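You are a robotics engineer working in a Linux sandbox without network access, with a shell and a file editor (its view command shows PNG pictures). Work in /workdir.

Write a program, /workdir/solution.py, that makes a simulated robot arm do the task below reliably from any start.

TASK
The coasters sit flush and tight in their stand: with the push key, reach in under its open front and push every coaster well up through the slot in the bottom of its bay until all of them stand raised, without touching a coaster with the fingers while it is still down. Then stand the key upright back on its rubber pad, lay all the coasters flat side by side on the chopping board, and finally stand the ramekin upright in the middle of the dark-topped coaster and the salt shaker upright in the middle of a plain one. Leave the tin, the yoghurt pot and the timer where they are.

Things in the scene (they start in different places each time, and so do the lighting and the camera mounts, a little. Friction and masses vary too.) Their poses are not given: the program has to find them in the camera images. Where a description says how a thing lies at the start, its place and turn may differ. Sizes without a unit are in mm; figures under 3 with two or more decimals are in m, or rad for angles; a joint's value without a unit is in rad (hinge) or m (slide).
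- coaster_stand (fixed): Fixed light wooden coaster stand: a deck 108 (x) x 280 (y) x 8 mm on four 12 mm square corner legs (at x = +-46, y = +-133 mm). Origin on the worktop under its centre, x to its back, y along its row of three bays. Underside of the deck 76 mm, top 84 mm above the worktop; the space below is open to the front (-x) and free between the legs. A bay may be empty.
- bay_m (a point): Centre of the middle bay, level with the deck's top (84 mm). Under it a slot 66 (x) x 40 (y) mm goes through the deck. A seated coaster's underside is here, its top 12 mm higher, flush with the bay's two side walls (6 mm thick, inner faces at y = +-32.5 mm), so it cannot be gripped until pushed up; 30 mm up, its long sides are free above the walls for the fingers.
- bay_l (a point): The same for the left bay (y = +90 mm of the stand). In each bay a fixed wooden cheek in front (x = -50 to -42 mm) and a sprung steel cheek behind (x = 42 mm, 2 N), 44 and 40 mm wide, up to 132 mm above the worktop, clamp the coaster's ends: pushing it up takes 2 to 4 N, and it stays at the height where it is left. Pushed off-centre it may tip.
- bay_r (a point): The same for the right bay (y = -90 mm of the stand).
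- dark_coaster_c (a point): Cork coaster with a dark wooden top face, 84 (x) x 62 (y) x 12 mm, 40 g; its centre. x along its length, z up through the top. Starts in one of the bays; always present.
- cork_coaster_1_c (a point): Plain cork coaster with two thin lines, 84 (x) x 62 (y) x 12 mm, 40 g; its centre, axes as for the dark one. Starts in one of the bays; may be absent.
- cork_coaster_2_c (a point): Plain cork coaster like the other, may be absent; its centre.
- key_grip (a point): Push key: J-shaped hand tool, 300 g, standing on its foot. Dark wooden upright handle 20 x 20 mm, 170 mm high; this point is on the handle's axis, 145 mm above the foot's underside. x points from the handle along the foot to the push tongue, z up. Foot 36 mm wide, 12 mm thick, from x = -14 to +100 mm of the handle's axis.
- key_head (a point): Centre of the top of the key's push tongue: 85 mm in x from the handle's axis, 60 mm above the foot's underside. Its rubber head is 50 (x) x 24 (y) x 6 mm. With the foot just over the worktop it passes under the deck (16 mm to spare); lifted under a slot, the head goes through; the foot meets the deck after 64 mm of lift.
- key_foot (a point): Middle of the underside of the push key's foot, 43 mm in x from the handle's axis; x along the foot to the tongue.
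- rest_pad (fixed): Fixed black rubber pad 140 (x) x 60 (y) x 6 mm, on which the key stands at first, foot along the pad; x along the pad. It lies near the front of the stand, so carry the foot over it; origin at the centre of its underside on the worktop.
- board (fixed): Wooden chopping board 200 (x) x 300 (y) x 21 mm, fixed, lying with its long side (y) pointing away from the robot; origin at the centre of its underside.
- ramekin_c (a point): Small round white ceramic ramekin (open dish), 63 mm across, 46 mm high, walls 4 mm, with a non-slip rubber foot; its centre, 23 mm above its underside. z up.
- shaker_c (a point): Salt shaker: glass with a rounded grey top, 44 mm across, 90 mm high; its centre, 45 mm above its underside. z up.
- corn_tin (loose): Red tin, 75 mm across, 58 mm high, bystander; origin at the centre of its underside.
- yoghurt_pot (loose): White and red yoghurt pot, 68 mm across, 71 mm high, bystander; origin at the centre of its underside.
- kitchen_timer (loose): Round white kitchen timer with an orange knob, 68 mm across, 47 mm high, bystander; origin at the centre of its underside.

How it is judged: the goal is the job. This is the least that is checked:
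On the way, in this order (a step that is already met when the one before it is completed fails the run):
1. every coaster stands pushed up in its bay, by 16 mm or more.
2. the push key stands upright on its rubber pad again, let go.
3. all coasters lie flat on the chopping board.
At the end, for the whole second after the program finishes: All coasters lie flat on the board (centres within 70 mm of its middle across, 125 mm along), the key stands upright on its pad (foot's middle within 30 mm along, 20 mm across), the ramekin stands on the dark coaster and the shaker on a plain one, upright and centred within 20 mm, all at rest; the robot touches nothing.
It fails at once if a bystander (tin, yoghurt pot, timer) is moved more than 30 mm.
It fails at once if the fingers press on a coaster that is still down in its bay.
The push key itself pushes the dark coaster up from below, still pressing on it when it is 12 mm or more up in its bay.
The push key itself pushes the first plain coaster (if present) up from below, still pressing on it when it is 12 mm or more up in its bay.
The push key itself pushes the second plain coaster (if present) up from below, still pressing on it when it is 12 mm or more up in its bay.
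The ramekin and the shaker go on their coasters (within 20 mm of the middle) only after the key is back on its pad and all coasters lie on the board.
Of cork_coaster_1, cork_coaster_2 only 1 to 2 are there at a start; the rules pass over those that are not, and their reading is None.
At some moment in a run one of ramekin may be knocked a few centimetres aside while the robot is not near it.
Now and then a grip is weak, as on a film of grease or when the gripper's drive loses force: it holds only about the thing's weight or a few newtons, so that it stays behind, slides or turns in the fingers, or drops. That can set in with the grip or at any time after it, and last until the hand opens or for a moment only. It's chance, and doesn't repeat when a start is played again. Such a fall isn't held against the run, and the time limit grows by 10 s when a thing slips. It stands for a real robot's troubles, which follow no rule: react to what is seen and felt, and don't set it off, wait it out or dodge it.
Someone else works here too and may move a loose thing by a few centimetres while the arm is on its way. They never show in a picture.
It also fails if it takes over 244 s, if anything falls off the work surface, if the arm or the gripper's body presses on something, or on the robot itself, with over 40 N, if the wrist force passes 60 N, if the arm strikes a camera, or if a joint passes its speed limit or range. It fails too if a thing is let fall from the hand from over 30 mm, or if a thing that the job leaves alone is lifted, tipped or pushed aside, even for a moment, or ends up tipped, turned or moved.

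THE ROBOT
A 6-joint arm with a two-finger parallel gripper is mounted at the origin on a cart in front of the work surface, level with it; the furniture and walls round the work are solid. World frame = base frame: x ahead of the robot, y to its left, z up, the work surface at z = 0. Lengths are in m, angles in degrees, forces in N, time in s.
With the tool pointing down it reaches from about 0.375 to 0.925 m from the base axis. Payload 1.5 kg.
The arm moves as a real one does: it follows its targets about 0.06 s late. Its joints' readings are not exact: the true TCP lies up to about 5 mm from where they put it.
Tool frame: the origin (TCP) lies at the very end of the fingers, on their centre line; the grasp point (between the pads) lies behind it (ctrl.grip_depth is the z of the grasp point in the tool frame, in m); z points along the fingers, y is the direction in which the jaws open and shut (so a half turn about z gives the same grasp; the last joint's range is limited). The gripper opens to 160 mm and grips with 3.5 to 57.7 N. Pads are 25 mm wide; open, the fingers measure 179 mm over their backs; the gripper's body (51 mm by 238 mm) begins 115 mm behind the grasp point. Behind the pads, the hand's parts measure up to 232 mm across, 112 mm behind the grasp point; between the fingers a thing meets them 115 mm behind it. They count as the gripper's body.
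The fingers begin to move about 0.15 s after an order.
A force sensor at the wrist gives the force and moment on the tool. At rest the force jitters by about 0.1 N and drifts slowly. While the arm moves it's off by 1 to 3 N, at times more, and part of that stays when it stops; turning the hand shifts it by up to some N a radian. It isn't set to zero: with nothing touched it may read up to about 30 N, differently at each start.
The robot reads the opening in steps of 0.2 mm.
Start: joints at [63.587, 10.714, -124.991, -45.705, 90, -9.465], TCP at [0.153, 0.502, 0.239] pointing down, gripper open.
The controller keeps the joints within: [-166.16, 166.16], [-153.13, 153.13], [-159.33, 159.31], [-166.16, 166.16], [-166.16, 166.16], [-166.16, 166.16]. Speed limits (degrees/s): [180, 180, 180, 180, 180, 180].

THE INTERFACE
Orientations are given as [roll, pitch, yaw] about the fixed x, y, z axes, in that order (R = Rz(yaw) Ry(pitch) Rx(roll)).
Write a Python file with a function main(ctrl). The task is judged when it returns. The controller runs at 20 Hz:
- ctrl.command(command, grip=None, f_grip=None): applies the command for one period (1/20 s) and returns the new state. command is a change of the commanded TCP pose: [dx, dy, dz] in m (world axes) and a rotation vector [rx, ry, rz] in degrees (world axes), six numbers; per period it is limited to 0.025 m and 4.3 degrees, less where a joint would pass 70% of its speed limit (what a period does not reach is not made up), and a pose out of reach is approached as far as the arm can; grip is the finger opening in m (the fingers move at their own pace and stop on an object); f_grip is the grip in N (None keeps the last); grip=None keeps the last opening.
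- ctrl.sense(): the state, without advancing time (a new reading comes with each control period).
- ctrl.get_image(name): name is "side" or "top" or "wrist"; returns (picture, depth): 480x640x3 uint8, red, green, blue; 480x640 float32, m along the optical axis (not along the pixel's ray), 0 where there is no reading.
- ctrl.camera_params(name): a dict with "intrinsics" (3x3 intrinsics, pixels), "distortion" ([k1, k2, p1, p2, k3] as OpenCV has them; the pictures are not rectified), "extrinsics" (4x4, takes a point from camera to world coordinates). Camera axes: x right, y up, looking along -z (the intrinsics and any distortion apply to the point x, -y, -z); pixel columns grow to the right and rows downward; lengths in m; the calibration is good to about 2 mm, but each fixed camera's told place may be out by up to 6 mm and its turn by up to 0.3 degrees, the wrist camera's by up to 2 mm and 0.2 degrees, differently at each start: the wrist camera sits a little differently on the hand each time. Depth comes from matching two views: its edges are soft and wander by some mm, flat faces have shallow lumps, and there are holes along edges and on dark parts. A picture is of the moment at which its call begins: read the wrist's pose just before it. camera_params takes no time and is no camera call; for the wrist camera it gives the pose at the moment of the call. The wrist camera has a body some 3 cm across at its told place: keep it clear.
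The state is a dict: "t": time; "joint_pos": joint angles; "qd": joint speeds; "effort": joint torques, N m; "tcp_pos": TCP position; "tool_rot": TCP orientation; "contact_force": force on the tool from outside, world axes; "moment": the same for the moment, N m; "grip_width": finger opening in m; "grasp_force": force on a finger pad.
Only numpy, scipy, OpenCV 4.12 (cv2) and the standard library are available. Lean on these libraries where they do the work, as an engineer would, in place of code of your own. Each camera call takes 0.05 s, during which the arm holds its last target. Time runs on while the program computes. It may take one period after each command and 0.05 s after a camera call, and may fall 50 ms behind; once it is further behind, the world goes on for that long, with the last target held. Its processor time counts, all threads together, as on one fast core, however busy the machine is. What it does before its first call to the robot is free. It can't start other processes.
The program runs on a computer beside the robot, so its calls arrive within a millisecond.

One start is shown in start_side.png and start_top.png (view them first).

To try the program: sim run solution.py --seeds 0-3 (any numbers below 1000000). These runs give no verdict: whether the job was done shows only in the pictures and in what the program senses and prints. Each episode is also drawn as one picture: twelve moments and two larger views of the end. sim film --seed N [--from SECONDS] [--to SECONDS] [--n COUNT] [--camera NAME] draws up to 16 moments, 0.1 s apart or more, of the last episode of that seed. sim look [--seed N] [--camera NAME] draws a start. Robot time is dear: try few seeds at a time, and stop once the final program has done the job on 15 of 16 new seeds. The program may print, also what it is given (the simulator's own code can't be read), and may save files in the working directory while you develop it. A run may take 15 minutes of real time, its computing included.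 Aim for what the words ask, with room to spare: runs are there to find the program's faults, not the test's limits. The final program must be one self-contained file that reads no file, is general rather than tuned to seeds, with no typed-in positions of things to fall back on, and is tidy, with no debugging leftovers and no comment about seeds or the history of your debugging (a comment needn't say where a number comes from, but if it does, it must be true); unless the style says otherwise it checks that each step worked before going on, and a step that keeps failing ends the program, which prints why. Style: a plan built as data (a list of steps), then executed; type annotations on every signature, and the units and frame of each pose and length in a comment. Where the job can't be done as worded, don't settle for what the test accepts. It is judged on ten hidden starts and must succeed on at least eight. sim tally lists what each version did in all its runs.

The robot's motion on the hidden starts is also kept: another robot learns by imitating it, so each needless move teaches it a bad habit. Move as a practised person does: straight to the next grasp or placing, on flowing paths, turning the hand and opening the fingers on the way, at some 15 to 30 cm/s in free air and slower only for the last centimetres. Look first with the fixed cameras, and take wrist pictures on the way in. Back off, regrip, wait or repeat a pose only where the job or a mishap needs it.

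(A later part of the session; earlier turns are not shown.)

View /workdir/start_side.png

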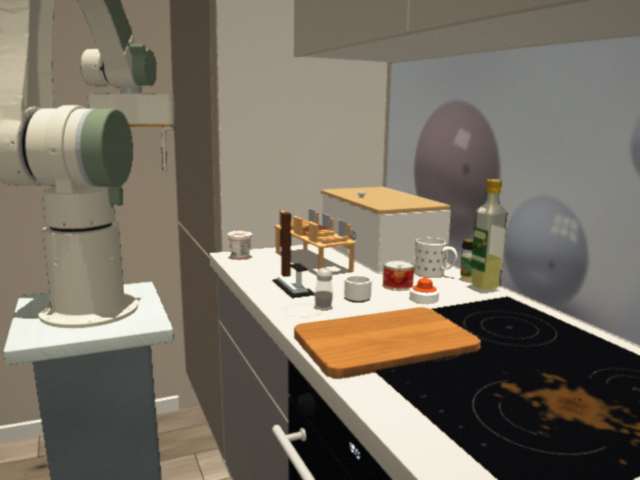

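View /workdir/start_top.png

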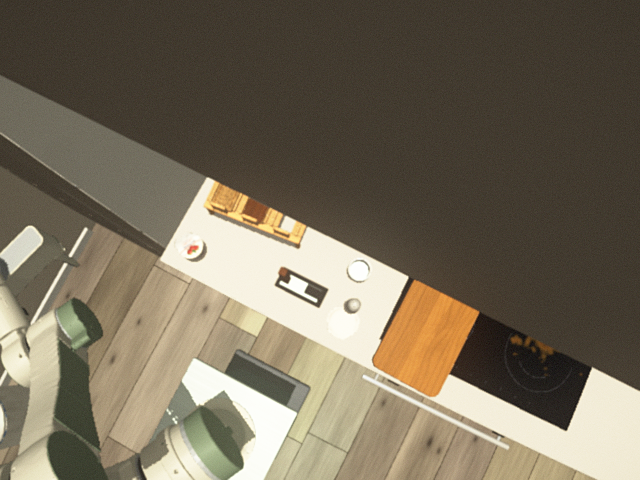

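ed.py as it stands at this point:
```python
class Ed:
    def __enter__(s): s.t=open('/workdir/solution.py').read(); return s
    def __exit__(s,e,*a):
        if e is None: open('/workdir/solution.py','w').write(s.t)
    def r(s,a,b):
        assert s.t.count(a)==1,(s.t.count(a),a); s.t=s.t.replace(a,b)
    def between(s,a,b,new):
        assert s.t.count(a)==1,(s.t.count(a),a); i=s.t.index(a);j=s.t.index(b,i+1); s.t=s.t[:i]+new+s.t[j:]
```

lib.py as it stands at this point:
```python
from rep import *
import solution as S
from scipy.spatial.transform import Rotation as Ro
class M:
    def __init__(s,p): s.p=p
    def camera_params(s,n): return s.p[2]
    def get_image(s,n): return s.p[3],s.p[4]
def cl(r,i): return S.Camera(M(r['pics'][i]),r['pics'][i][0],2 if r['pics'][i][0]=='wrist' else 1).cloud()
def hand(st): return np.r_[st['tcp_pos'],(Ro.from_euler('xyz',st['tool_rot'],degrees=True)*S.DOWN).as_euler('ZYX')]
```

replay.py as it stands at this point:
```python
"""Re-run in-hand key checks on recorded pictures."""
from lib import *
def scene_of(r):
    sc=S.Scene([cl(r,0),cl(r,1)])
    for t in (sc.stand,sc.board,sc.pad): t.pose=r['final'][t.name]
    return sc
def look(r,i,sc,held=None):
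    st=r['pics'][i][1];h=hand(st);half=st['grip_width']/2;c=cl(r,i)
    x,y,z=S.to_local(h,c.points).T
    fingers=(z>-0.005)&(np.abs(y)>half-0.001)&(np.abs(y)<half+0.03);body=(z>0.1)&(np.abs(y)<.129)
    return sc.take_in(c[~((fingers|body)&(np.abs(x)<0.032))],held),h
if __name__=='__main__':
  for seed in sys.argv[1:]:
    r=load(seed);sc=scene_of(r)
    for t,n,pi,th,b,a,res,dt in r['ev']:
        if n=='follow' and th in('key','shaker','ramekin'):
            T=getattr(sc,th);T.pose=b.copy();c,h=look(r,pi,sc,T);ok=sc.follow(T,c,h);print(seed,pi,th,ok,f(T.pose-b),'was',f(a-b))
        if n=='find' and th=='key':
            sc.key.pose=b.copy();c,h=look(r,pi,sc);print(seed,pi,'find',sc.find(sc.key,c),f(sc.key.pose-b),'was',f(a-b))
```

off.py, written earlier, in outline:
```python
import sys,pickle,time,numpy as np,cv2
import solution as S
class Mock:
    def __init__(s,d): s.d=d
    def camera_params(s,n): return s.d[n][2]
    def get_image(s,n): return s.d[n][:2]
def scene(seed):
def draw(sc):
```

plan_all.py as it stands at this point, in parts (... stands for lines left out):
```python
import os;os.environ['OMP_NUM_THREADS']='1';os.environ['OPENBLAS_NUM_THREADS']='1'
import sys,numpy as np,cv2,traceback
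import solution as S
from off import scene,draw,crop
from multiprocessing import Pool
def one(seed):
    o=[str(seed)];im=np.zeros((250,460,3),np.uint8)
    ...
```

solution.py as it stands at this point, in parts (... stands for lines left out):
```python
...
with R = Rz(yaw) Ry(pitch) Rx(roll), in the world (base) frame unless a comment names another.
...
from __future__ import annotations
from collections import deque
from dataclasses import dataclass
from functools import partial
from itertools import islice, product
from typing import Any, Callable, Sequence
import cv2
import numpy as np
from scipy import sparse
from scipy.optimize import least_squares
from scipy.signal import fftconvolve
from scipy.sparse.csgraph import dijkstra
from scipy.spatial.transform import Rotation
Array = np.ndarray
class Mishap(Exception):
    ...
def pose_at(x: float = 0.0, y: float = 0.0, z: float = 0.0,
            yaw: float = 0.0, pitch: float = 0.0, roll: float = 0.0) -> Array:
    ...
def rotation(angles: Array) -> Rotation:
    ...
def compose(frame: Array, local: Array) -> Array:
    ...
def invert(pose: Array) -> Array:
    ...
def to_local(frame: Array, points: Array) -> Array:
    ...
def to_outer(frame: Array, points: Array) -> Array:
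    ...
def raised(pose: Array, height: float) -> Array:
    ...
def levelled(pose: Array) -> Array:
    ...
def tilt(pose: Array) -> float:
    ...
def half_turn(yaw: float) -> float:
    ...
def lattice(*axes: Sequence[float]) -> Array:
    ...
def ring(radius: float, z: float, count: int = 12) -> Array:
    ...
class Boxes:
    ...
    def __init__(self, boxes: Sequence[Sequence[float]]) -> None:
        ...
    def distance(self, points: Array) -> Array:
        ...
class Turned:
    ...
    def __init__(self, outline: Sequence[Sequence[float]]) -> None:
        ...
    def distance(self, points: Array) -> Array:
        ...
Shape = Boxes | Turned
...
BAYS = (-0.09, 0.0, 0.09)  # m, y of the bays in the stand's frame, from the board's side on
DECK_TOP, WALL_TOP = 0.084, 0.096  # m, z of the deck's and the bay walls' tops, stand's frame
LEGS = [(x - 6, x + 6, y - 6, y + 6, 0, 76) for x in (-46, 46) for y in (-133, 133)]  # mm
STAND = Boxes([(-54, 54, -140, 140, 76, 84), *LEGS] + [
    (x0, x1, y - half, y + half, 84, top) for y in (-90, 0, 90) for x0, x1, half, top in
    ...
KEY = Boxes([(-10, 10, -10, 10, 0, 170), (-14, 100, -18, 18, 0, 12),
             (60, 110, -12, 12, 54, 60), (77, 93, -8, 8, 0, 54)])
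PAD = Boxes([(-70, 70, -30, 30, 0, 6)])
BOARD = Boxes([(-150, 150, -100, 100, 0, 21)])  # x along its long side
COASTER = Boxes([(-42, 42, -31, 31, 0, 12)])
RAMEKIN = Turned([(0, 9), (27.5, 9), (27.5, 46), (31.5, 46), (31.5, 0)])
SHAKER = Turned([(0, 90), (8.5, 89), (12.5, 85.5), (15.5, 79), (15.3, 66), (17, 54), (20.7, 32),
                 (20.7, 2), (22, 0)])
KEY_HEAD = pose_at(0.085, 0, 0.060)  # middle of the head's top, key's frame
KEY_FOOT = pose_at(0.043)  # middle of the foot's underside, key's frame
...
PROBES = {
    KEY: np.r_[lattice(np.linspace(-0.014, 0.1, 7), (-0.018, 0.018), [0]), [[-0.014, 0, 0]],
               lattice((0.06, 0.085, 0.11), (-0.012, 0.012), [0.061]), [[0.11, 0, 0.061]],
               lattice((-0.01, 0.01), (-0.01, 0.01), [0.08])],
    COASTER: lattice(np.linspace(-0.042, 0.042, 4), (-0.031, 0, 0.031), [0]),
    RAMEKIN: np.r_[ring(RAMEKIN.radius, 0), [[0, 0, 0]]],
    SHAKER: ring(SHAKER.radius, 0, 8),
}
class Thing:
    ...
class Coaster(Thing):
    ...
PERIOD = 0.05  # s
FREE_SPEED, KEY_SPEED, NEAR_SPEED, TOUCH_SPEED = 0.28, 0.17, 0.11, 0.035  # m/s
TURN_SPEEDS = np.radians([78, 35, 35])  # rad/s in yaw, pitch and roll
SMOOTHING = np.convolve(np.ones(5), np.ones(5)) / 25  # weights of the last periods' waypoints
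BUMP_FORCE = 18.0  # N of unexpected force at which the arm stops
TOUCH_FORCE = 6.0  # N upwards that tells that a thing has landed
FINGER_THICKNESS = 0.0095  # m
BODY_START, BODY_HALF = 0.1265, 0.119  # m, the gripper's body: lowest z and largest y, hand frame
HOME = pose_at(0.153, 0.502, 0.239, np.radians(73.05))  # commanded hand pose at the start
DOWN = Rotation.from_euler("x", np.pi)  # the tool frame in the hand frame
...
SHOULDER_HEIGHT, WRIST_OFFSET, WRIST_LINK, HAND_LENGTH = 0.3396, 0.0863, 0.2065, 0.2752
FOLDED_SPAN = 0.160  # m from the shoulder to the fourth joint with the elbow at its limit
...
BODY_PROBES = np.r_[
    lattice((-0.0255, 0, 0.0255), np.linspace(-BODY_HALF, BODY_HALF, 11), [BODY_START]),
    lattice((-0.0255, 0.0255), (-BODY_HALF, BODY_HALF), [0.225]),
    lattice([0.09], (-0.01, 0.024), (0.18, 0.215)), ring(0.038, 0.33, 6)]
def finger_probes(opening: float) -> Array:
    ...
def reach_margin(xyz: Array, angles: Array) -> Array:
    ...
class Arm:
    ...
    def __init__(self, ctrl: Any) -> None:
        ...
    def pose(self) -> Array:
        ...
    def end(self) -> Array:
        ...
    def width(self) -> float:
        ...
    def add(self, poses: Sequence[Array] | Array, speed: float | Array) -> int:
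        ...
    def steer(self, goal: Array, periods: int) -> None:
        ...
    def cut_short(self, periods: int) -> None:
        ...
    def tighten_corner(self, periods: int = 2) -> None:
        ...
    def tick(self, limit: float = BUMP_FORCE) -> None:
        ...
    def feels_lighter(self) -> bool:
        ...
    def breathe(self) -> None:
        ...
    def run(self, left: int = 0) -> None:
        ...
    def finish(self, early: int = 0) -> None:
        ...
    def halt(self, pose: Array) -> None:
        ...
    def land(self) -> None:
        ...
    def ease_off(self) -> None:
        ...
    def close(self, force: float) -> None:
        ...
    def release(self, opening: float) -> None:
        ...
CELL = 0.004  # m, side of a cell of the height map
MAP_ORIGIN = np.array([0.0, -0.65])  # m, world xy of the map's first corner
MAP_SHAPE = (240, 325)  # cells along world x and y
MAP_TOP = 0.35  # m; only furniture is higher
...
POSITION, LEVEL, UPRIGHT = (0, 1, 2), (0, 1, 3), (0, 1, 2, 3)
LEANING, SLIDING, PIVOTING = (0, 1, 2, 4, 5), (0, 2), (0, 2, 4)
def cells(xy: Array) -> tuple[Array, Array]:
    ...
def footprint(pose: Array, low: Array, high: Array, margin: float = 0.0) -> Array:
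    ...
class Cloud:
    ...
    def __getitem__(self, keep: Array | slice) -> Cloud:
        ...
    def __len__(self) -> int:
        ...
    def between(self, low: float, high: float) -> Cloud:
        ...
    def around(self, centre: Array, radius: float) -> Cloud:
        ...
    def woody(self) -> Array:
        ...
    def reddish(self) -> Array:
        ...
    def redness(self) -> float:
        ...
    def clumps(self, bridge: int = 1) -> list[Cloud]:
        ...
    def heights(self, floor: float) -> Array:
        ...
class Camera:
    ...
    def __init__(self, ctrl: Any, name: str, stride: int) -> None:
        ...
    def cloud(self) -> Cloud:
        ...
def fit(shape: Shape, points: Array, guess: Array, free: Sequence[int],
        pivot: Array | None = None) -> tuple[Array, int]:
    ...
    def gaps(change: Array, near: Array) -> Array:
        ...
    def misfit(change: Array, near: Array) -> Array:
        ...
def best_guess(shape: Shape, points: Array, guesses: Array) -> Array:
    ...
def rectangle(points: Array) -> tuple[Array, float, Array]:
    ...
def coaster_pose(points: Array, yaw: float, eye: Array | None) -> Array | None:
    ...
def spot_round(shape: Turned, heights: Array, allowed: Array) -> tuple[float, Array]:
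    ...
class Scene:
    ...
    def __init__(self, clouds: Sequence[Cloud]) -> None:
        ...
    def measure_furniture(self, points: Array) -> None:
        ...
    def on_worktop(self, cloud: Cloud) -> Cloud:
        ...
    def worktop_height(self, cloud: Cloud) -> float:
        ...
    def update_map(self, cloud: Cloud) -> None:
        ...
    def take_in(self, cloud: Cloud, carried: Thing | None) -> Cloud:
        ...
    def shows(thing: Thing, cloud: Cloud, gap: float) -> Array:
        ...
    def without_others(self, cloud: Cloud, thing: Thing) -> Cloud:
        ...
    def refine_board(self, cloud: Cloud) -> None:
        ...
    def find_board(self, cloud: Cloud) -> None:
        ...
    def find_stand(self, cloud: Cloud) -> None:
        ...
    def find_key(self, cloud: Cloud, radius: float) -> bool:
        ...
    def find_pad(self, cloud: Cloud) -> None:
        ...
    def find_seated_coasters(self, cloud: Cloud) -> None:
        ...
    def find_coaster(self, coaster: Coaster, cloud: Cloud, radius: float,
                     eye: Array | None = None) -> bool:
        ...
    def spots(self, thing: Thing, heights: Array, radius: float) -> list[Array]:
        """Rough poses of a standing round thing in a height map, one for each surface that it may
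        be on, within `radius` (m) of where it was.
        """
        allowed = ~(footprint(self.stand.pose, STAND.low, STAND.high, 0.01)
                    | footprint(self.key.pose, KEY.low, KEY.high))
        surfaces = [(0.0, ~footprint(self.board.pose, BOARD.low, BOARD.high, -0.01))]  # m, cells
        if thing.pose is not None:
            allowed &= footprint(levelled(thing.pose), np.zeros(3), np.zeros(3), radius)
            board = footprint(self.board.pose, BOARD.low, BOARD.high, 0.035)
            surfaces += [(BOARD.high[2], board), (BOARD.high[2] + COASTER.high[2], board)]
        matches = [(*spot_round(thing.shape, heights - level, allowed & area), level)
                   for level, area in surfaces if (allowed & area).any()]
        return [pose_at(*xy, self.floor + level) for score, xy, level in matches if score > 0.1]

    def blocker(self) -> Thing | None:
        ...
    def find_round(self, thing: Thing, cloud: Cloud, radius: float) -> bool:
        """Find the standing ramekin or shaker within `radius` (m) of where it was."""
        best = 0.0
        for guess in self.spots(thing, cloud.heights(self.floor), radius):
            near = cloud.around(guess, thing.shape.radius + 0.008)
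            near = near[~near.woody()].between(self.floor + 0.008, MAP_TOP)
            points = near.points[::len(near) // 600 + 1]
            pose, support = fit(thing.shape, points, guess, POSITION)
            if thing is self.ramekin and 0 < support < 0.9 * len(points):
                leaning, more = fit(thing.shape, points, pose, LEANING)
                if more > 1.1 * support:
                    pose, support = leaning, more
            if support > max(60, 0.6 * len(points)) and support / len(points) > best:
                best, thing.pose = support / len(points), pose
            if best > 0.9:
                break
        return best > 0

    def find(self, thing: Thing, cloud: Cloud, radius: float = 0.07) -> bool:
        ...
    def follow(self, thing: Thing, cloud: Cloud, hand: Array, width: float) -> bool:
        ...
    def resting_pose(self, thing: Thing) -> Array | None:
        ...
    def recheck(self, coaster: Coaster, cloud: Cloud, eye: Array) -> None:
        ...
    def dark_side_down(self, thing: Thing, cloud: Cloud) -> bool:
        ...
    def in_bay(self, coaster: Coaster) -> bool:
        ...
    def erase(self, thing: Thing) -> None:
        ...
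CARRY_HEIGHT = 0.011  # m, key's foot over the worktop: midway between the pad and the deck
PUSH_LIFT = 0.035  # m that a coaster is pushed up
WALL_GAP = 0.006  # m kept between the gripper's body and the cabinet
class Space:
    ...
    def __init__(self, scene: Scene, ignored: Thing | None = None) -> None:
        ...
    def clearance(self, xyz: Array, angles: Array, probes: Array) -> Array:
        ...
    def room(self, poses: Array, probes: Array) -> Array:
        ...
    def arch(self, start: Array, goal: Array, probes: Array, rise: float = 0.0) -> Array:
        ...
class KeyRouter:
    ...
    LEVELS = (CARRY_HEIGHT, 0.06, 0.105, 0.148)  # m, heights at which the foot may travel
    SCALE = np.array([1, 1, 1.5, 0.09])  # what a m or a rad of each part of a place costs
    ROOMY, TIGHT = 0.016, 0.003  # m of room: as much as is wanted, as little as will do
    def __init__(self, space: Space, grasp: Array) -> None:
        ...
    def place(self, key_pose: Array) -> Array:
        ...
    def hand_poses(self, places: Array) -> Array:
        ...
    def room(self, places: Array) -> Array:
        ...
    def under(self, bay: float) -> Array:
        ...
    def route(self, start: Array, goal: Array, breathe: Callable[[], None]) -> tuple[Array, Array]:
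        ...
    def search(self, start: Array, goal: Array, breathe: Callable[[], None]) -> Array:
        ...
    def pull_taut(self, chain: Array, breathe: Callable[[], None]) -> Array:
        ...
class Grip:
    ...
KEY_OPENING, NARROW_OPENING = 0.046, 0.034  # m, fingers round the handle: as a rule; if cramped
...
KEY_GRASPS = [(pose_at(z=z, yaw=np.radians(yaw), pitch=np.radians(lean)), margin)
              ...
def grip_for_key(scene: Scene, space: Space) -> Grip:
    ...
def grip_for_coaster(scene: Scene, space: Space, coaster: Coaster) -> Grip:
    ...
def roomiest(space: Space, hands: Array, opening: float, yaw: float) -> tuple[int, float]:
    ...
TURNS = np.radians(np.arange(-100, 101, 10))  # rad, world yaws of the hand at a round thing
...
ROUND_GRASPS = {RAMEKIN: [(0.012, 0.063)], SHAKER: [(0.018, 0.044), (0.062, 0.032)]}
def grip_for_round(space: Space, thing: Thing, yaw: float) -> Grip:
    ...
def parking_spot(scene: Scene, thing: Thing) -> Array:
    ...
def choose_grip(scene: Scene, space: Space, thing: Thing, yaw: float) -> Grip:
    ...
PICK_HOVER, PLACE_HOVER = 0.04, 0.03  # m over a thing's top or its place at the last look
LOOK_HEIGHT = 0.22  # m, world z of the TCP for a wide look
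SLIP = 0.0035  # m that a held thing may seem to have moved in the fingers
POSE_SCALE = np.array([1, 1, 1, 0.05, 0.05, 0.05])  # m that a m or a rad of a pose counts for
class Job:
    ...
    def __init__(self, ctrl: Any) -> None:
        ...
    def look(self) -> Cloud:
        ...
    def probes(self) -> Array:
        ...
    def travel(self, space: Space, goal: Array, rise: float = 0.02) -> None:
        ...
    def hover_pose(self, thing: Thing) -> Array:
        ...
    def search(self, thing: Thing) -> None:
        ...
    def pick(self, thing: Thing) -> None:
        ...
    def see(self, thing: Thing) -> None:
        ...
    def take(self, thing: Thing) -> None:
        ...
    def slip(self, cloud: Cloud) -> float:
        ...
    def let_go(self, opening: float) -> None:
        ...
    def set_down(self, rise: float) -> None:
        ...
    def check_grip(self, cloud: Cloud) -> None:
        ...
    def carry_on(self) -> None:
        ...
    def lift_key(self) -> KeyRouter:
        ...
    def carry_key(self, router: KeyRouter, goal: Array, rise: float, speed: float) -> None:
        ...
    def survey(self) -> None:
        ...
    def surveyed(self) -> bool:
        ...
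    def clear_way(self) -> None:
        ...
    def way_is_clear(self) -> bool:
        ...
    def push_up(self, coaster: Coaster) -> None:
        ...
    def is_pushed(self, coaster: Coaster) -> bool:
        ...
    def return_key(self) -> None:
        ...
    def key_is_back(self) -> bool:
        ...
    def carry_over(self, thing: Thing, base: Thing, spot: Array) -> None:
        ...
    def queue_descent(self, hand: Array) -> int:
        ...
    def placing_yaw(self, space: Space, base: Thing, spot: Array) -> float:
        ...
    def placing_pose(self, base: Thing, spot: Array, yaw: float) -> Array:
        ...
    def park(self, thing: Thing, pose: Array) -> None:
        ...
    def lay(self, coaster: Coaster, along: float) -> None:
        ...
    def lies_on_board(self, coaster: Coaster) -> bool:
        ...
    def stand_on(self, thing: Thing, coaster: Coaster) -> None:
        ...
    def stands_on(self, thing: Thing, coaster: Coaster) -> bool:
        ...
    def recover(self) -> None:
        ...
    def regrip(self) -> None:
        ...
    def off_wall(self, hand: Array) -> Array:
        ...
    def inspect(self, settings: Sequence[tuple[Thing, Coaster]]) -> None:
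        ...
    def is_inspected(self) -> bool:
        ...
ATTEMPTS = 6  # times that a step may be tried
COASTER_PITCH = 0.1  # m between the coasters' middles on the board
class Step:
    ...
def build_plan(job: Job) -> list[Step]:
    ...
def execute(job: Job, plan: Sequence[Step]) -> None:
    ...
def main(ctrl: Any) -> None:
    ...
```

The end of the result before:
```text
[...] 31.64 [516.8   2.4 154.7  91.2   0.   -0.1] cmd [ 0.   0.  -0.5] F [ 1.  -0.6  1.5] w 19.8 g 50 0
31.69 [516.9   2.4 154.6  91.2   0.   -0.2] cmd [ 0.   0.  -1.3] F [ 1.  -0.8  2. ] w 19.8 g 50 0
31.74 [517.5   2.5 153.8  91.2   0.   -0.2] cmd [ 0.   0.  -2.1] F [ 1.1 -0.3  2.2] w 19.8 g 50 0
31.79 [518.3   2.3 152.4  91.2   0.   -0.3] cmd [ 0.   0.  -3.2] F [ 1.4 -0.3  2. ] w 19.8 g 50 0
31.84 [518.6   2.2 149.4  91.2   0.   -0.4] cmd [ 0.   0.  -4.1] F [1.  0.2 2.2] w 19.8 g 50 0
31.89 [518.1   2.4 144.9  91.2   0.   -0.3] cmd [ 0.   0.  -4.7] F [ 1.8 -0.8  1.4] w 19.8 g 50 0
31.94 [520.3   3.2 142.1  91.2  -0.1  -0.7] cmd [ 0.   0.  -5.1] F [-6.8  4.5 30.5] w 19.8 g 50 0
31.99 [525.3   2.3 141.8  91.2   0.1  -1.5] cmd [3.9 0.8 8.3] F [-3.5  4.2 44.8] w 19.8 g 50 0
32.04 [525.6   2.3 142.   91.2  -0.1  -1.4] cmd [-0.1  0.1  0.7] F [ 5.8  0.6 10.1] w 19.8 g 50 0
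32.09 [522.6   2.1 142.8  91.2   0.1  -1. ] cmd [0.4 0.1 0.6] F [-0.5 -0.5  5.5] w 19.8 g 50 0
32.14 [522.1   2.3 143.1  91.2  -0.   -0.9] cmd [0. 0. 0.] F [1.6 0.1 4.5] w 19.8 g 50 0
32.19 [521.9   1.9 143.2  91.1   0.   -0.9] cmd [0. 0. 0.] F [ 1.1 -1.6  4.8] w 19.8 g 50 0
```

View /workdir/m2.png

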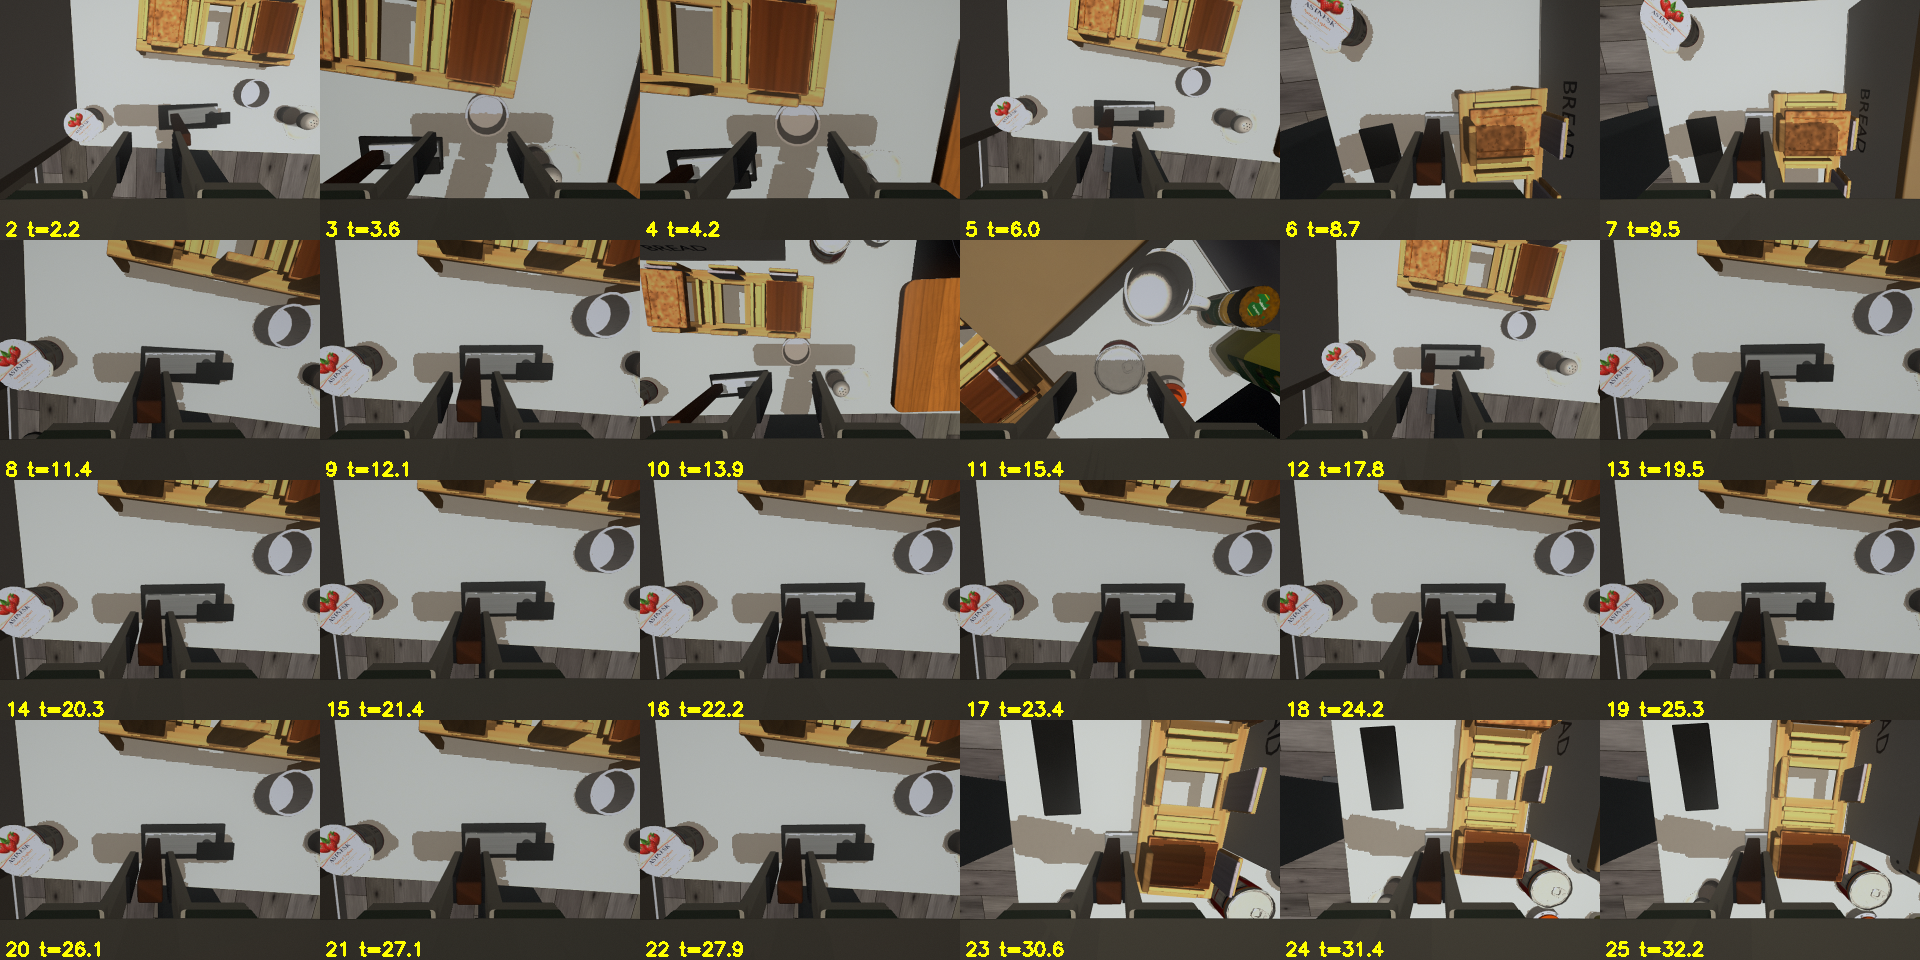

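```bash
cd /workdir && python3 - <<'E'
import sys;sys.path.insert(0,'/workdir')
from ed import Ed
with Ed() as e:
    e.r('''        allowed = ~(footprint(self.stand.pose, STAND.low, STAND.high, 0.01)
                    | footprint(self.key.pose, KEY.low, KEY.high))
''','''        allowed = ~(footprint(self.stand.pose, STAND.low, STAND.high, 0.006)
                    | footprint(self.key.pose, KEY.low, KEY.high))
        heights = heights * allowed
''')
    e.r('''            if support > max(60, 0.6 * len(points)) and support / len(points) > best:
''','''            grounded = abs(pose[2] - guess[2]) < 0.006 or tilt(pose) > 0.1
            if grounded and support > max(60, 0.6 * len(points), best * len(points)):
''')
    e.r('''            near = near[~near.woody()].between(self.floor + 0.008, MAP_TOP)
''','''            near = near[~near.woody() & ~self.shows(self.stand, near, 0.004)]
            near = near.between(self.floor + 0.008, MAP_TOP)
''')
E
cat > t13.py <<'E'
import os;os.environ['OMP_NUM_THREADS']='1';os.environ['OPENBLAS_NUM_THREADS']='1'
from lib import *
from replay import scene_of
from multiprocessing import Pool
import glob
def one(seed):
    r=load(seed);sc=scene_of(r);sc.key.pose=r['final']['key'];o=[];n_=0
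    for t,n,pi,th,b,a,res,dt in r['ev']:
        if th not in('shaker','ramekin') or n!='find' or pi>=len(r['pics']): continue
        st=r['pics'][pi][1];h=hand(st);half=st['grip_width']/2;c=cl(r,pi);x,y,z=S.to_local(h,c.points).T
        c=sc.take_in(c[~((((z>-0.006)&(np.abs(y)>half-0.0035)&(np.abs(y)<half+0.03))|((z>0.1)&(np.abs(y)<.129)))&(np.abs(x)<0.032))],None)
        T=getattr(sc,th);T.pose=b.copy();ok=sc.find(T,c,0.3 if h[2]>0.21 else 0.07);n_+=1
        if ok!=res or np.abs(T.pose-a)[:3].max()>.003 or not ok: o.append(f'{seed} pic{pi} {th} {res}->{ok} {f(T.pose)} was {f(a)}')
    return o,n_
if __name__=='__main__':
    seeds=[os.path.basename(p)[3:-4] for p in glob.glob('data/run*.pkl')]
    res=Pool(4).map(one,seeds);print(sum(n for _,n in res),'sightings');print('\n'.join(l for o,_ in res for l in o))
E
python3 t13.py
```

```text
191 sightings
39 pic24 ramekin True->True [623.4 -59.8  -1.4   0.    0.    0. ] was [621.1 -65.   16.6  -0.   -2.2  -4.5]
39 pic26 ramekin True->True [617.3 -55.5  -1.5   0.    0.    0. ] was [621.9 -55.8  -1.6   0.    0.    0. ]
66 pic36 ramekin True->True [ 492.6 -373.9   31.8    0.     0.     0. ] was [ 496.3 -372.5   31.8    0.     0.     0. ]
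64 pic3 ramekin True->True [514.3 -15.8  -2.1   0.    0.    0. ] was [510.4 -14.9  -2.1   0.    0.    0. ]
64 pic4 ramekin False->True [514.6 -16.3  -1.9   0.    0.    0. ] was [510.4 -14.9  -2.1   0.    0.    0. ]
64 pic10 ramekin True->False [510.  -16.   -2.3   0.    0.    0. ] was [723.6 -77.3   7.    0.    0.    0. ]
64 pic11 ramekin False->False [723.6 -77.3   7.    0.    0.    0. ] was [723.6 -77.3   7.    0.    0.    0. ]
32 pic37 ramekin True->True [ 515.9 -367.8   32.9    0.     0.     0. ] was [ 512.9 -365.2   32.9    0.     0.     0. ]
0 pic24 ramekin True->True [ 543.  -176.1    1.6    0.     0.     0. ] was [ 539.5 -174.3    1.5    0.     0.     0. ]
0 pic32 ramekin False->False [ 512.9 -343.4   33.7    0.     0.     0. ] was [ 512.9 -343.4   33.7    0.     0.     0. ]
0 pic33 ramekin True->True [ 546.1 -468.8   18.9    0.     2.1   26.8] was [ 546.4 -474.1   25.1    0.     0.9   17.3]
2 pic30 ramekin False->False [ 528.7 -289.    72.6    0.1    0.     0. ] was [ 528.7 -289.    72.6    0.1    0.     0. ]
2 pic31 ramekin False->False [ 528.7 -289.    72.6    0.1    0.     0. ] was [ 528.7 -289.    72.6    0.1    0.     0. ]
2 pic32 ramekin False->False [ 528.7 -289.    72.6    0.1    0.     0. ] was [ 528.7 -289.    72.6    0.1    0.     0. ]
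2 pic33 ramekin False->False [ 528.7 -289.    72.6    0.1    0.     0. ] was [ 528.7 -289.    72.6    0.1    0.     0. ]
2 pic34 ramekin False->False [ 528.7 -289.    72.6    0.1    0.     0. ] was [ 528.7 -289.    72.6    0.1    0.     0. ]
```

```bash
cd /workdir && cat > t14.py <<'E'
from lib import *
from replay import scene_of
r=load(sys.argv[1]);sc=scene_of(r);sc.key.pose=r['final']['key'];pi=int(sys.argv[2])
st=r['pics'][pi][1];h=hand(st);half=st['grip_width']/2;c=cl(r,pi);x,y,z=S.to_local(h,c.points).T
c=sc.take_in(c[~((((z>-0.006)&(np.abs(y)>half-0.0035)&(np.abs(y)<half+0.03))|((z>0.1)&(np.abs(y)<.129)))&(np.abs(x)<0.032))],None)
T=sc.ramekin;T.pose=S.pose_at(.51,-.015)
sr=S.spot_round
def spy(*a): o=sr(*a);print('spot',round(o[0],2),o[1]*1000);return o
S.spot_round=spy
ft=S.fit
def spy2(sh,p,*a): o=ft(sh,p,*a);print('fit',len(p),f(o[0]),o[1]);return o
S.fit=spy2
print(sc.find(T,c,.3));print(sc.find(T,c,.07))
H=c.heights(sc.floor);im=cv2.applyColorMap(np.clip(H/.1*255,0,255).astype(np.uint8),cv2.COLORMAP_TURBO)[90:215,100:200][::-1,::-1]
cv2.imwrite('m.png',cv2.resize(im,None,fx=6,fy=6,interpolation=0))
E
python3 t14.py 64 10
```

View /workdir/m.png

```text
spot 0.18 [726. -80.]
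spot 0.0 [ 626. -228.]
spot 0.0 [ 318. -316.]
fit 569 [723.6 -77.3   7.    0.    0.    0. ] 363
fit 569 [721.  -76.9   4.8   0.    5.4   1.1] 379
False
spot 0.09 [514. -16.]
False
```

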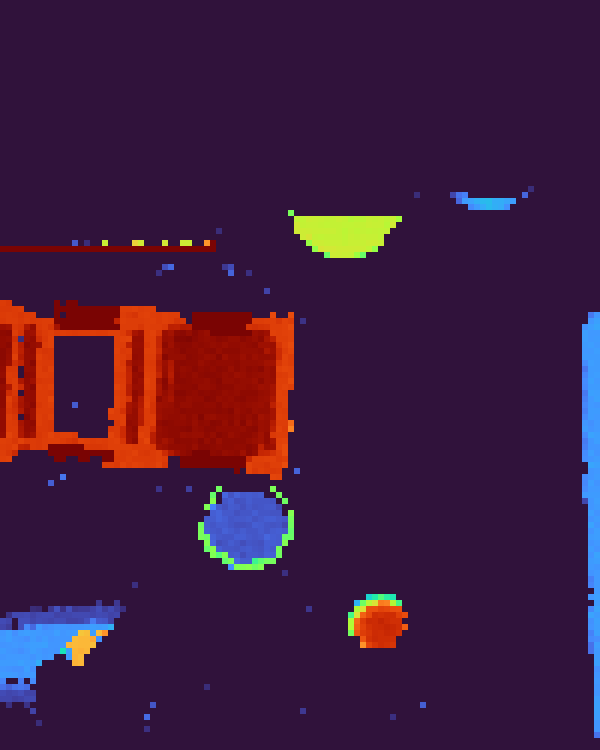

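```bash
cd /workdir && cat > t15.py <<'E'
import os;os.environ['OMP_NUM_THREADS']='1';os.environ['OPENBLAS_NUM_THREADS']='1'
import numpy as np,pickle,sys,solution as S
from off import scene
from multiprocessing import Pool
def one(seed):
    sc=scene(seed);o=[]
    al=~(S.footprint(sc.stand.pose,S.STAND.low,S.STAND.high,.006)|S.footprint(sc.key.pose,S.KEY.low,S.KEY.high));H=sc.heights*al
    al&=~S.footprint(sc.board.pose,S.BOARD.low,S.BOARD.high,-.01)
    for sh in (S.RAMEKIN,S.SHAKER):
        s,xy=S.spot_round(sh,H,al);s2,xy2=S.spot_round(sh,H,al&~S.footprint(S.pose_at(*xy),np.zeros(3),np.zeros(3),.05));o+=[s,*xy,s2,*xy2]
    return o
if __name__=='__main__': np.save(sys.argv[1],Pool(4).map(one,[*range(99),1003]))
E
python3 t15.py a.npy; python3 - <<'E'
import sys;sys.path.insert(0,'/workdir')
from ed import Ed
with Ed() as e:
    e.r('''              filled - 3 * np.maximum(share - 1.12, 0)),
''','''              cv2.dilate(filled, np.ones((3, 3))) - 3 * np.maximum(share - 1.12, 0)),
''')
E
python3 t15.py b.npy; python3 - <<'E'
import numpy as np
np.set_printoptions(precision=2,suppress=True,linewidth=200)
a,b=np.load('/workdir/a.npy'),np.load('/workdir/b.npy')
for k,n in((0,'ram'),(6,'sha')):
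    for nm,v in(('old',a),('new',b)): print(n,nm,'best',np.sort(v[:,k])[:10],'second',np.sort(v[:,k+3])[-10:])
    for i in np.where((np.hypot(*(a-b)[:,k+1:k+3].T)>.007)|(b[:,k]-b[:,k+3]<.15))[0]: print('  ',i,a[i,k:k+6],b[i,k:k+6])
E
python3 t14.py 64 10
```

```text
ram old best [0.05 0.06 0.07 0.1  0.11 0.11 0.16 0.18 0.2  0.2 ] second [0.09 0.09 0.1  0.1  0.1  0.11 0.13 0.14 0.14 0.15]
ram new best [0.31 0.35 0.35 0.36 0.37 0.37 0.37 0.38 0.38 0.38] second [0.38 0.38 0.38 0.39 0.39 0.4  0.4  0.41 0.44 0.48]
   3 [ 0.3   0.54 -0.2   0.1   0.73 -0.07] [ 0.56  0.73 -0.07  0.48  0.54 -0.2 ]
   10 [ 0.25  0.55 -0.18  0.06  0.7  -0.13] [ 0.43  0.55 -0.18  0.36  0.7  -0.08]
   12 [ 0.28  0.65 -0.19  0.09  0.75 -0.16] [ 0.42  0.65 -0.19  0.34  0.75 -0.16]
   13 [ 0.25  0.56 -0.16  0.1   0.72 -0.23] [ 0.43  0.56 -0.16  0.38  0.73 -0.08]
   23 [ 0.24  0.69 -0.09  0.06  0.77 -0.2 ] [ 0.41  0.69 -0.09  0.28  0.77 -0.15]
   27 [ 0.28  0.61 -0.05  0.06  0.78 -0.19] [ 0.48  0.61 -0.04  0.34  0.75 -0.04]
   29 [ 0.33  0.55 -0.15  0.04  0.59 -0.06] [ 0.45  0.55 -0.16  0.31  0.72 -0.18]
   31 [ 0.24  0.66 -0.07  0.08  0.56 -0.11] [ 0.42  0.66 -0.07  0.27  0.56 -0.11]
   37 [ 0.07  0.61 -0.14  0.05  0.73 -0.06] [ 0.45  0.75 -0.07  0.32  0.7  -0.06]
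   39 [ 0.24  0.62 -0.06  0.06  0.77 -0.19] [ 0.41  0.62 -0.06  0.26  0.73 -0.08]
   44 [ 0.16  0.59 -0.18  0.11  0.72 -0.22] [ 0.5   0.59 -0.18  0.37  0.72 -0.22]
   50 [ 0.21  0.59 -0.1   0.08  0.74 -0.19] [ 0.49  0.59 -0.1   0.37  0.73 -0.19]
   54 [ 0.27  0.66 -0.13  0.04  0.63  0.2 ] [ 0.46  0.66 -0.13  0.41  0.8  -0.11]
   56 [ 0.27  0.58 -0.04  0.07  0.73 -0.21] [ 0.41  0.58 -0.04  0.31  0.75 -0.07]
   59 [ 0.25  0.54 -0.2   0.13  0.73 -0.23] [ 0.44  0.54 -0.2   0.33  0.73 -0.08]
   60 [ 0.23  0.51 -0.15  0.05  0.71 -0.13] [ 0.35  0.51 -0.15  0.28  0.64  0.23]
   63 [ 0.3   0.61 -0.18  0.07  0.71 -0.14] [ 0.42  0.61 -0.18  0.31  0.63 -0.04]
   64 [ 0.25  0.49 -0.01  0.15  0.72 -0.1 ] [ 0.4   0.5  -0.01  0.38  0.72 -0.1 ]
   65 [ 0.27  0.6  -0.11  0.09  0.7  -0.21] [ 0.47  0.6  -0.11  0.36  0.73 -0.12]
   66 [ 0.27  0.51 -0.14  0.06  0.71 -0.14] [ 0.49  0.51 -0.14  0.4   0.78 -0.09]
   68 [ 0.05  0.57 -0.16  0.03  0.63 -0.21] [ 0.38  0.57 -0.16  0.31  0.7  -0.19]
   76 [ 0.06  0.57 -0.2   0.05  0.68 -0.14] [ 0.31  0.53 -0.18  0.28  0.73 -0.06]
   77 [ 0.25  0.56 -0.17  0.1   0.71 -0.19] [ 0.38  0.56 -0.17  0.28  0.71 -0.19]
   78 [ 0.24  0.49 -0.19  0.07  0.71 -0.22] [ 0.42  0.5  -0.19  0.38  0.56  0.35]
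   81 [ 0.25  0.67 -0.05  0.03  0.8  -0.21] [ 0.41  0.67 -0.05  0.31  0.52  0.34]
   82 [ 0.2   0.46 -0.03  0.05  0.56  0.38] [ 0.37  0.46 -0.03  0.31  0.57  0.37]
   83 [ 0.27  0.57 -0.18  0.06  0.49  0.03] [ 0.41  0.58 -0.18  0.29  0.63 -0.03]
   84 [ 0.28  0.51 -0.19  0.14  0.72 -0.23] [ 0.42  0.51 -0.19  0.35  0.73 -0.04]
   86 [ 0.36  0.63 -0.2   0.14  0.73 -0.21] [ 0.5   0.63 -0.2   0.44  0.74 -0.08]
   90 [ 0.11  0.61 -0.1   0.08  0.62  0.01] [ 0.43  0.61 -0.05  0.37  0.62  0.01]
   93 [ 0.25  0.57 -0.07  0.05  0.61  0.2 ] [ 0.4   0.57 -0.07  0.27  0.61  0.2 ]
   97 [ 0.21  0.55 -0.18  0.04  0.62  0.09] [ 0.4   0.56 -0.18  0.25  0.62  0.09]
   98 [ 0.1   0.71 -0.22  0.09  0.59 -0.18] [ 0.43  0.59 -0.18  0.39  0.61  0.33]
sha old best [0.71 0.82 0.9  0.91 0.92 0.92 0.92 0.92 0.92 0.93] second [0.8  0.8  0.8  0.81 0.81 0.81 0.83 0.83 0.84 0.84]
sha new best [0.92 0.94 0.95 0.95 0.95 0.95 0.95 0.96 0.96 0.96] second [0.95 0.95 0.95 0.95 0.95 0.96 0.96 0.96 0.96 0.97]
   0 [ 0.97  0.4  -0.16  0.69  0.87 -0.12] [ 0.97  0.4  -0.16  0.93  0.55  0.36]
   1 [ 0.96  0.41 -0.16  0.7   0.8  -0.06] [ 0.97  0.41 -0.17  0.9   0.88 -0.12]
   2 [ 0.95  0.47 -0.14  0.75  0.88 -0.12] [ 0.98  0.47 -0.14  0.86  0.88 -0.11]
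   3 [ 0.95  0.45 -0.2   0.69  0.82 -0.07] [ 0.96  0.45 -0.2   0.92  0.88 -0.12]
   4 [ 0.96  0.45 -0.07  0.75  0.88 -0.12] [ 0.97  0.45 -0.07  0.92  0.6   0.36]
   5 [ 0.95  0.41 -0.16  0.7   0.8  -0.06] [ 0.97  0.41 -0.16  0.85  0.81 -0.06]
   6 [ 0.94  0.52 -0.19  0.79  0.88 -0.12] [ 0.96  0.52 -0.19  0.89  0.88 -0.12]
   7 [ 0.94  0.52 -0.08  0.73  0.88 -0.12] [ 0.96  0.52 -0.08  0.89  0.88 -0.11]
   8 [ 0.95  0.53 -0.18  0.76  0.88 -0.14] [ 0.96  0.53 -0.18  0.87  0.88 -0.12]
   9 [ 0.94  0.48 -0.06  0.69  0.83 -0.07] [ 0.96  0.49 -0.06  0.87  0.87 -0.13]
   10 [ 0.95  0.41 -0.18  0.76  0.88 -0.12] [ 0.96  0.41 -0.18  0.9   0.88 -0.12]
   11 [ 0.93  0.53 -0.13  0.75  0.88 -0.12] [ 0.96  0.53 -0.13  0.88  0.88 -0.12]
   12 [ 0.96  0.43 -0.15  0.72  0.79 -0.06] [ 0.97  0.43 -0.15  0.83  0.88 -0.1 ]
   13 [ 0.95  0.43 -0.18  0.7   0.87 -0.13] [ 0.97  0.43 -0.18  0.9   0.88 -0.12]
   14 [ 0.94  0.51 -0.13  0.7   0.83 -0.07] [ 0.96  0.51 -0.13  0.88  0.87 -0.12]
   15 [ 0.97  0.48 -0.21  0.71  0.87 -0.13] [ 0.98  0.49 -0.21  0.92  0.87 -0.12]
   16 [ 0.96  0.45 -0.16  0.7   0.87 -0.13] [ 0.97  0.45 -0.16  0.97  0.64  0.36]
   17 [ 0.95  0.37 -0.18  0.76  0.88 -0.13] [ 0.96  0.37 -0.19  0.87  0.87 -0.12]
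   18 [ 0.96  0.46 -0.19  0.67  0.81 -0.06] [ 0.97  0.46 -0.19  0.87  0.87 -0.12]
   19 [ 0.91  0.51 -0.17  0.73  0.81 -0.06] [ 0.94  0.51 -0.17  0.87  0.88 -0.11]
   20 [ 0.9   0.51 -0.06  0.75  0.88 -0.13] [ 0.96  0.6   0.36  0.95  0.51 -0.06]
   21 [ 0.95  0.43 -0.2   0.81  0.88 -0.12] [ 0.98  0.44 -0.2   0.94  0.87 -0.12]
   22 [ 0.96  0.46 -0.2   0.68  0.82 -0.07] [ 0.97  0.46 -0.2   0.93  0.63  0.36]
   23 [ 0.95  0.52 -0.18  0.66  0.82 -0.08] [ 0.97  0.53 -0.18  0.89  0.87 -0.12]
   24 [ 0.93  0.48 -0.19  0.77  0.87 -0.13] [ 0.97  0.48 -0.19  0.9   0.51  0.34]
   25 [ 0.95  0.43 -0.08  0.78  0.88 -0.13] [ 0.97  0.43 -0.09  0.92  0.88 -0.12]
   26 [ 0.93  0.41 -0.16  0.67  0.8  -0.06] [ 0.97  0.41 -0.16  0.88  0.87 -0.12]
   27 [ 0.96  0.53 -0.18  0.73  0.88 -0.13] [ 0.97  0.53 -0.18  0.89  0.88 -0.13]
   28 [ 0.94  0.47 -0.08  0.59  0.81 -0.07] [ 0.97  0.47 -0.08  0.92  0.88 -0.12]
   29 [ 0.94  0.45 -0.16  0.75  0.88 -0.13] [ 0.97  0.46 -0.16  0.91  0.87 -0.13]
   30 [ 0.94  0.52 -0.2   0.61  0.88 -0.12] [ 0.96  0.52 -0.2   0.91  0.88 -0.12]
   31 [ 0.95  0.44 -0.07  0.73  0.83 -0.07] [ 0.99  0.44 -0.06  0.9   0.87 -0.13]
   32 [ 0.97  0.37 -0.22  0.67  0.88 -0.13] [ 0.99  0.37 -0.22  0.89  0.88 -0.12]
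   33 [ 0.96  0.42 -0.16  0.7   0.8  -0.05] [ 0.97  0.42 -0.16  0.88  0.64  0.36]
   34 [ 0.95  0.39 -0.21  0.64  0.81 -0.07] [ 0.96  0.39 -0.21  0.89  0.88 -0.12]
   35 [ 0.96  0.49 -0.16  0.76  0.88 -0.12] [ 0.97  0.49 -0.16  0.88  0.87 -0.12]
   36 [ 0.95  0.39 -0.14  0.77  0.87 -0.13] [ 0.97  0.39 -0.14  0.91  0.87 -0.12]
   37 [ 0.95  0.41 -0.17  0.67  0.83 -0.07] [ 0.97  0.41 -0.17  0.92  0.63  0.36]
   38 [ 0.94  0.41 -0.14  0.71  0.88 -0.13] [ 0.97  0.41 -0.14  0.88  0.88 -0.12]
   39 [ 0.95  0.41 -0.18  0.67  0.89 -0.12] [ 0.96  0.41 -0.18  0.9   0.58  0.36]
   40 [ 0.94  0.44 -0.13  0.72  0.88 -0.13] [ 0.96  0.45 -0.13  0.94  0.88 -0.13]
   41 [ 0.94  0.39 -0.13  0.66  0.87 -0.13] [ 0.97  0.39 -0.13  0.87  0.87 -0.12]
   42 [ 0.95  0.39 -0.18  0.74  0.82 -0.07] [ 0.96  0.4  -0.18  0.9   0.89 -0.12]
   43 [ 0.94  0.5  -0.19  0.8   0.88 -0.13] [ 0.97  0.5  -0.19  0.89  0.88 -0.13]
   44 [ 0.95  0.39 -0.22  0.73  0.79 -0.06] [ 0.98  0.39 -0.22  0.87  0.88 -0.12]
   45 [ 0.95  0.42 -0.17  0.78  0.8  -0.06] [ 0.97  0.42 -0.17  0.94  0.51  0.36]
   46 [ 0.96  0.51 -0.19  0.74  0.88 -0.12] [ 0.97  0.51 -0.19  0.9   0.88 -0.12]
   47 [ 0.94  0.53 -0.11  0.74  0.81 -0.07] [ 0.97  0.53 -0.1   0.88  0.88 -0.12]
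   48 [ 0.95  0.41 -0.18  0.68  0.79 -0.05] [ 0.97  0.41 -0.18  0.88  0.88 -0.12]
   49 [ 0.92  0.53 -0.1   0.76  0.81 -0.07] [ 0.96  0.53 -0.1   0.85  0.63  0.2 ]
   50 [ 0.96  0.4  -0.21  0.7   0.81 -0.07] [ 0.97  0.4  -0.21  0.93  0.65  0.36]
   51 [ 0.95  0.37 -0.2   0.76  0.87 -0.13] [ 0.97  0.37 -0.2   0.92  0.87 -0.12]
   52 [ 0.94  0.48 -0.14  0.77  0.89 -0.12] [ 0.97  0.48 -0.14  0.9   0.89 -0.11]
   53 [ 0.93  0.38 -0.2   0.76  0.81 -0.06] [ 0.97  0.39 -0.2   0.84  0.89 -0.12]
   54 [ 0.93  0.44 -0.15  0.81  0.87 -0.13] [ 0.95  0.44 -0.15  0.9   0.87 -0.12]
   55 [ 0.92  0.51 -0.1   0.68  0.87 -0.12] [ 0.96  0.51 -0.09  0.87  0.87 -0.13]
   56 [ 0.95  0.42 -0.1   0.74  0.8  -0.06] [ 0.97  0.42 -0.09  0.94  0.64  0.35]
   57 [ 0.96  0.4  -0.18  0.74  0.87 -0.14] [ 0.97  0.4  -0.18  0.92  0.87 -0.13]
   58 [ 0.94  0.51 -0.18  0.73  0.88 -0.12] [ 0.96  0.51 -0.18  0.96  0.61  0.35]
   59 [ 0.94  0.43 -0.11  0.72  0.88 -0.13] [ 0.95  0.43 -0.1   0.88  0.88 -0.12]
   60 [ 0.96  0.41 -0.21  0.72  0.88 -0.13] [ 0.97  0.41 -0.21  0.92  0.88 -0.12]
   61 [ 0.95  0.48 -0.19  0.73  0.88 -0.14] [ 0.97  0.48 -0.19  0.92  0.88 -0.13]
   62 [ 0.93  0.49 -0.21  0.78  0.88 -0.12] [ 0.97  0.5  -0.21  0.94  0.57  0.36]
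   63 [ 0.95  0.51 -0.12  0.7   0.87 -0.13] [ 0.97  0.51 -0.12  0.93  0.88 -0.12]
   64 [ 0.94  0.44 -0.1   0.68  0.8  -0.08] [ 0.95  0.45 -0.1   0.89  0.87 -0.12]
   65 [ 0.92  0.48 -0.2   0.69  0.88 -0.13] [ 0.96  0.47 -0.2   0.94  0.65  0.36]
   66 [ 0.95  0.39 -0.23  0.75  0.88 -0.12] [ 0.96  0.39 -0.23  0.94  0.87 -0.12]
   67 [ 0.82  0.52 -0.23  0.71  0.8  -0.06] [ 0.92  0.52 -0.23  0.91  0.88 -0.12]
   68 [ 0.96  0.52 -0.04  0.78  0.88 -0.13] [ 0.97  0.51 -0.04  0.9   0.88 -0.12]
   69 [ 0.94  0.42 -0.1   0.71  0.81 -0.07] [ 1.    0.58  0.36  0.96  0.42 -0.1 ]
   70 [ 0.92  0.48 -0.2   0.73  0.82 -0.07] [ 0.95  0.48 -0.2   0.87  0.88 -0.12]
   71 [ 0.93  0.39 -0.18  0.77  0.88 -0.13] [ 0.97  0.4  -0.18  0.96  0.89 -0.12]
   72 [ 0.96  0.47 -0.16  0.71  0.89 -0.13] [ 0.97  0.47 -0.16  0.85  0.88 -0.13]
   73 [ 0.94  0.44 -0.06  0.84  0.87 -0.14] [ 0.96  0.45 -0.06  0.95  0.87 -0.13]
   74 [ 0.93  0.53 -0.1   0.69  0.89 -0.12] [ 0.95  0.53 -0.1   0.83  0.65  0.08]
   75 [ 0.95  0.41 -0.13  0.79  0.89 -0.13] [ 0.98  0.41 -0.13  0.91  0.89 -0.12]
   76 [ 0.95  0.48 -0.11  0.75  0.88 -0.14] [ 0.97  0.48 -0.11  0.89  0.88 -0.13]
   77 [ 0.96  0.41 -0.14  0.76  0.87 -0.12] [ 0.97  0.41 -0.14  0.92  0.87 -0.11]
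   78 [ 0.96  0.46 -0.04  0.76  0.81 -0.06] [ 0.98  0.46 -0.04  0.95  0.64  0.36]
   79 [ 0.94  0.44 -0.07  0.74  0.81 -0.07] [ 0.96  0.44 -0.07  0.9   0.88 -0.12]
   80 [ 0.95  0.51 -0.15  0.69  0.81 -0.07] [ 0.97  0.51 -0.15  0.89  0.87 -0.12]
   81 [ 0.94  0.41 -0.2   0.74  0.88 -0.13] [ 0.96  0.41 -0.2   0.89  0.88 -0.13]
   82 [ 0.95  0.38 -0.21  0.69  0.8  -0.06] [ 0.98  0.38 -0.21  0.91  0.62  0.36]
   83 [ 0.96  0.47 -0.09  0.64  0.87 -0.12] [ 0.97  0.46 -0.1   0.89  0.87 -0.13]
   84 [ 0.93  0.47 -0.1   0.7   0.81 -0.07] [ 0.96  0.47 -0.1   0.88  0.88 -0.13]
   85 [ 0.93  0.51 -0.2   0.76  0.81 -0.06] [ 0.96  0.51 -0.2   0.92  0.57  0.37]
   86 [ 0.96  0.43 -0.16  0.73  0.87 -0.12] [ 0.98  0.43 -0.16  0.9   0.87 -0.12]
   87 [ 0.71  0.51 -0.08  0.71  0.8  -0.07] [ 0.97  0.58  0.34  0.95  0.51 -0.08]
   88 [ 0.94  0.39 -0.2   0.83  0.88 -0.13] [ 0.98  0.39 -0.2   0.91  0.88 -0.13]
   89 [ 0.94  0.43 -0.14  0.69  0.89 -0.12] [ 0.97  0.43 -0.14  0.89  0.89 -0.11]
   90 [ 0.95  0.42 -0.11  0.84  0.88 -0.12] [ 0.97  0.43 -0.11  0.93  0.88 -0.12]
   91 [ 0.95  0.47 -0.12  0.8   0.88 -0.12] [ 0.96  0.47 -0.11  0.95  0.88 -0.12]
   92 [ 0.92  0.48 -0.17  0.63  0.8  -0.05] [ 0.96  0.48 -0.17  0.86  0.89 -0.12]
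   93 [ 0.94  0.4  -0.2   0.8   0.88 -0.13] [ 0.97  0.4  -0.2   0.94  0.65  0.36]
   94 [ 0.93  0.44 -0.11  0.7   0.88 -0.12] [ 0.97  0.44 -0.12  0.84  0.63  0.28]
   95 [ 0.94  0.46 -0.21  0.83  0.88 -0.13] [ 0.97  0.47 -0.21  0.89  0.87 -0.13]
   96 [ 0.95  0.38 -0.22  0.69  0.87 -0.13] [ 0.97  0.38 -0.22  0.92  0.87 -0.12]
   97 [ 0.95  0.44 -0.18  0.7   0.87 -0.12] [ 0.97  0.43 -0.18  0.88  0.87 -0.12]
   98 [ 0.97  0.48 -0.18  0.79  0.88 -0.13] [ 0.98  0.48 -0.18  0.94  0.87 -0.13]
   99 [ 0.96  0.43 -0.05  0.81  0.87 -0.12] [ 0.99  0.43 -0.05  0.96  0.87 -0.12]
spot 0.43 [510. -16.]
spot 0.0 [ 658. -272.]
spot 0.0 [ 318. -316.]
fit 453 [510.1 -15.8  -2.4   0.    0.    0. ] 453
True
spot 0.43 [510. -16.]
fit 453 [510.1 -15.8  -2.4   0.    0.    0. ] 453
True
```

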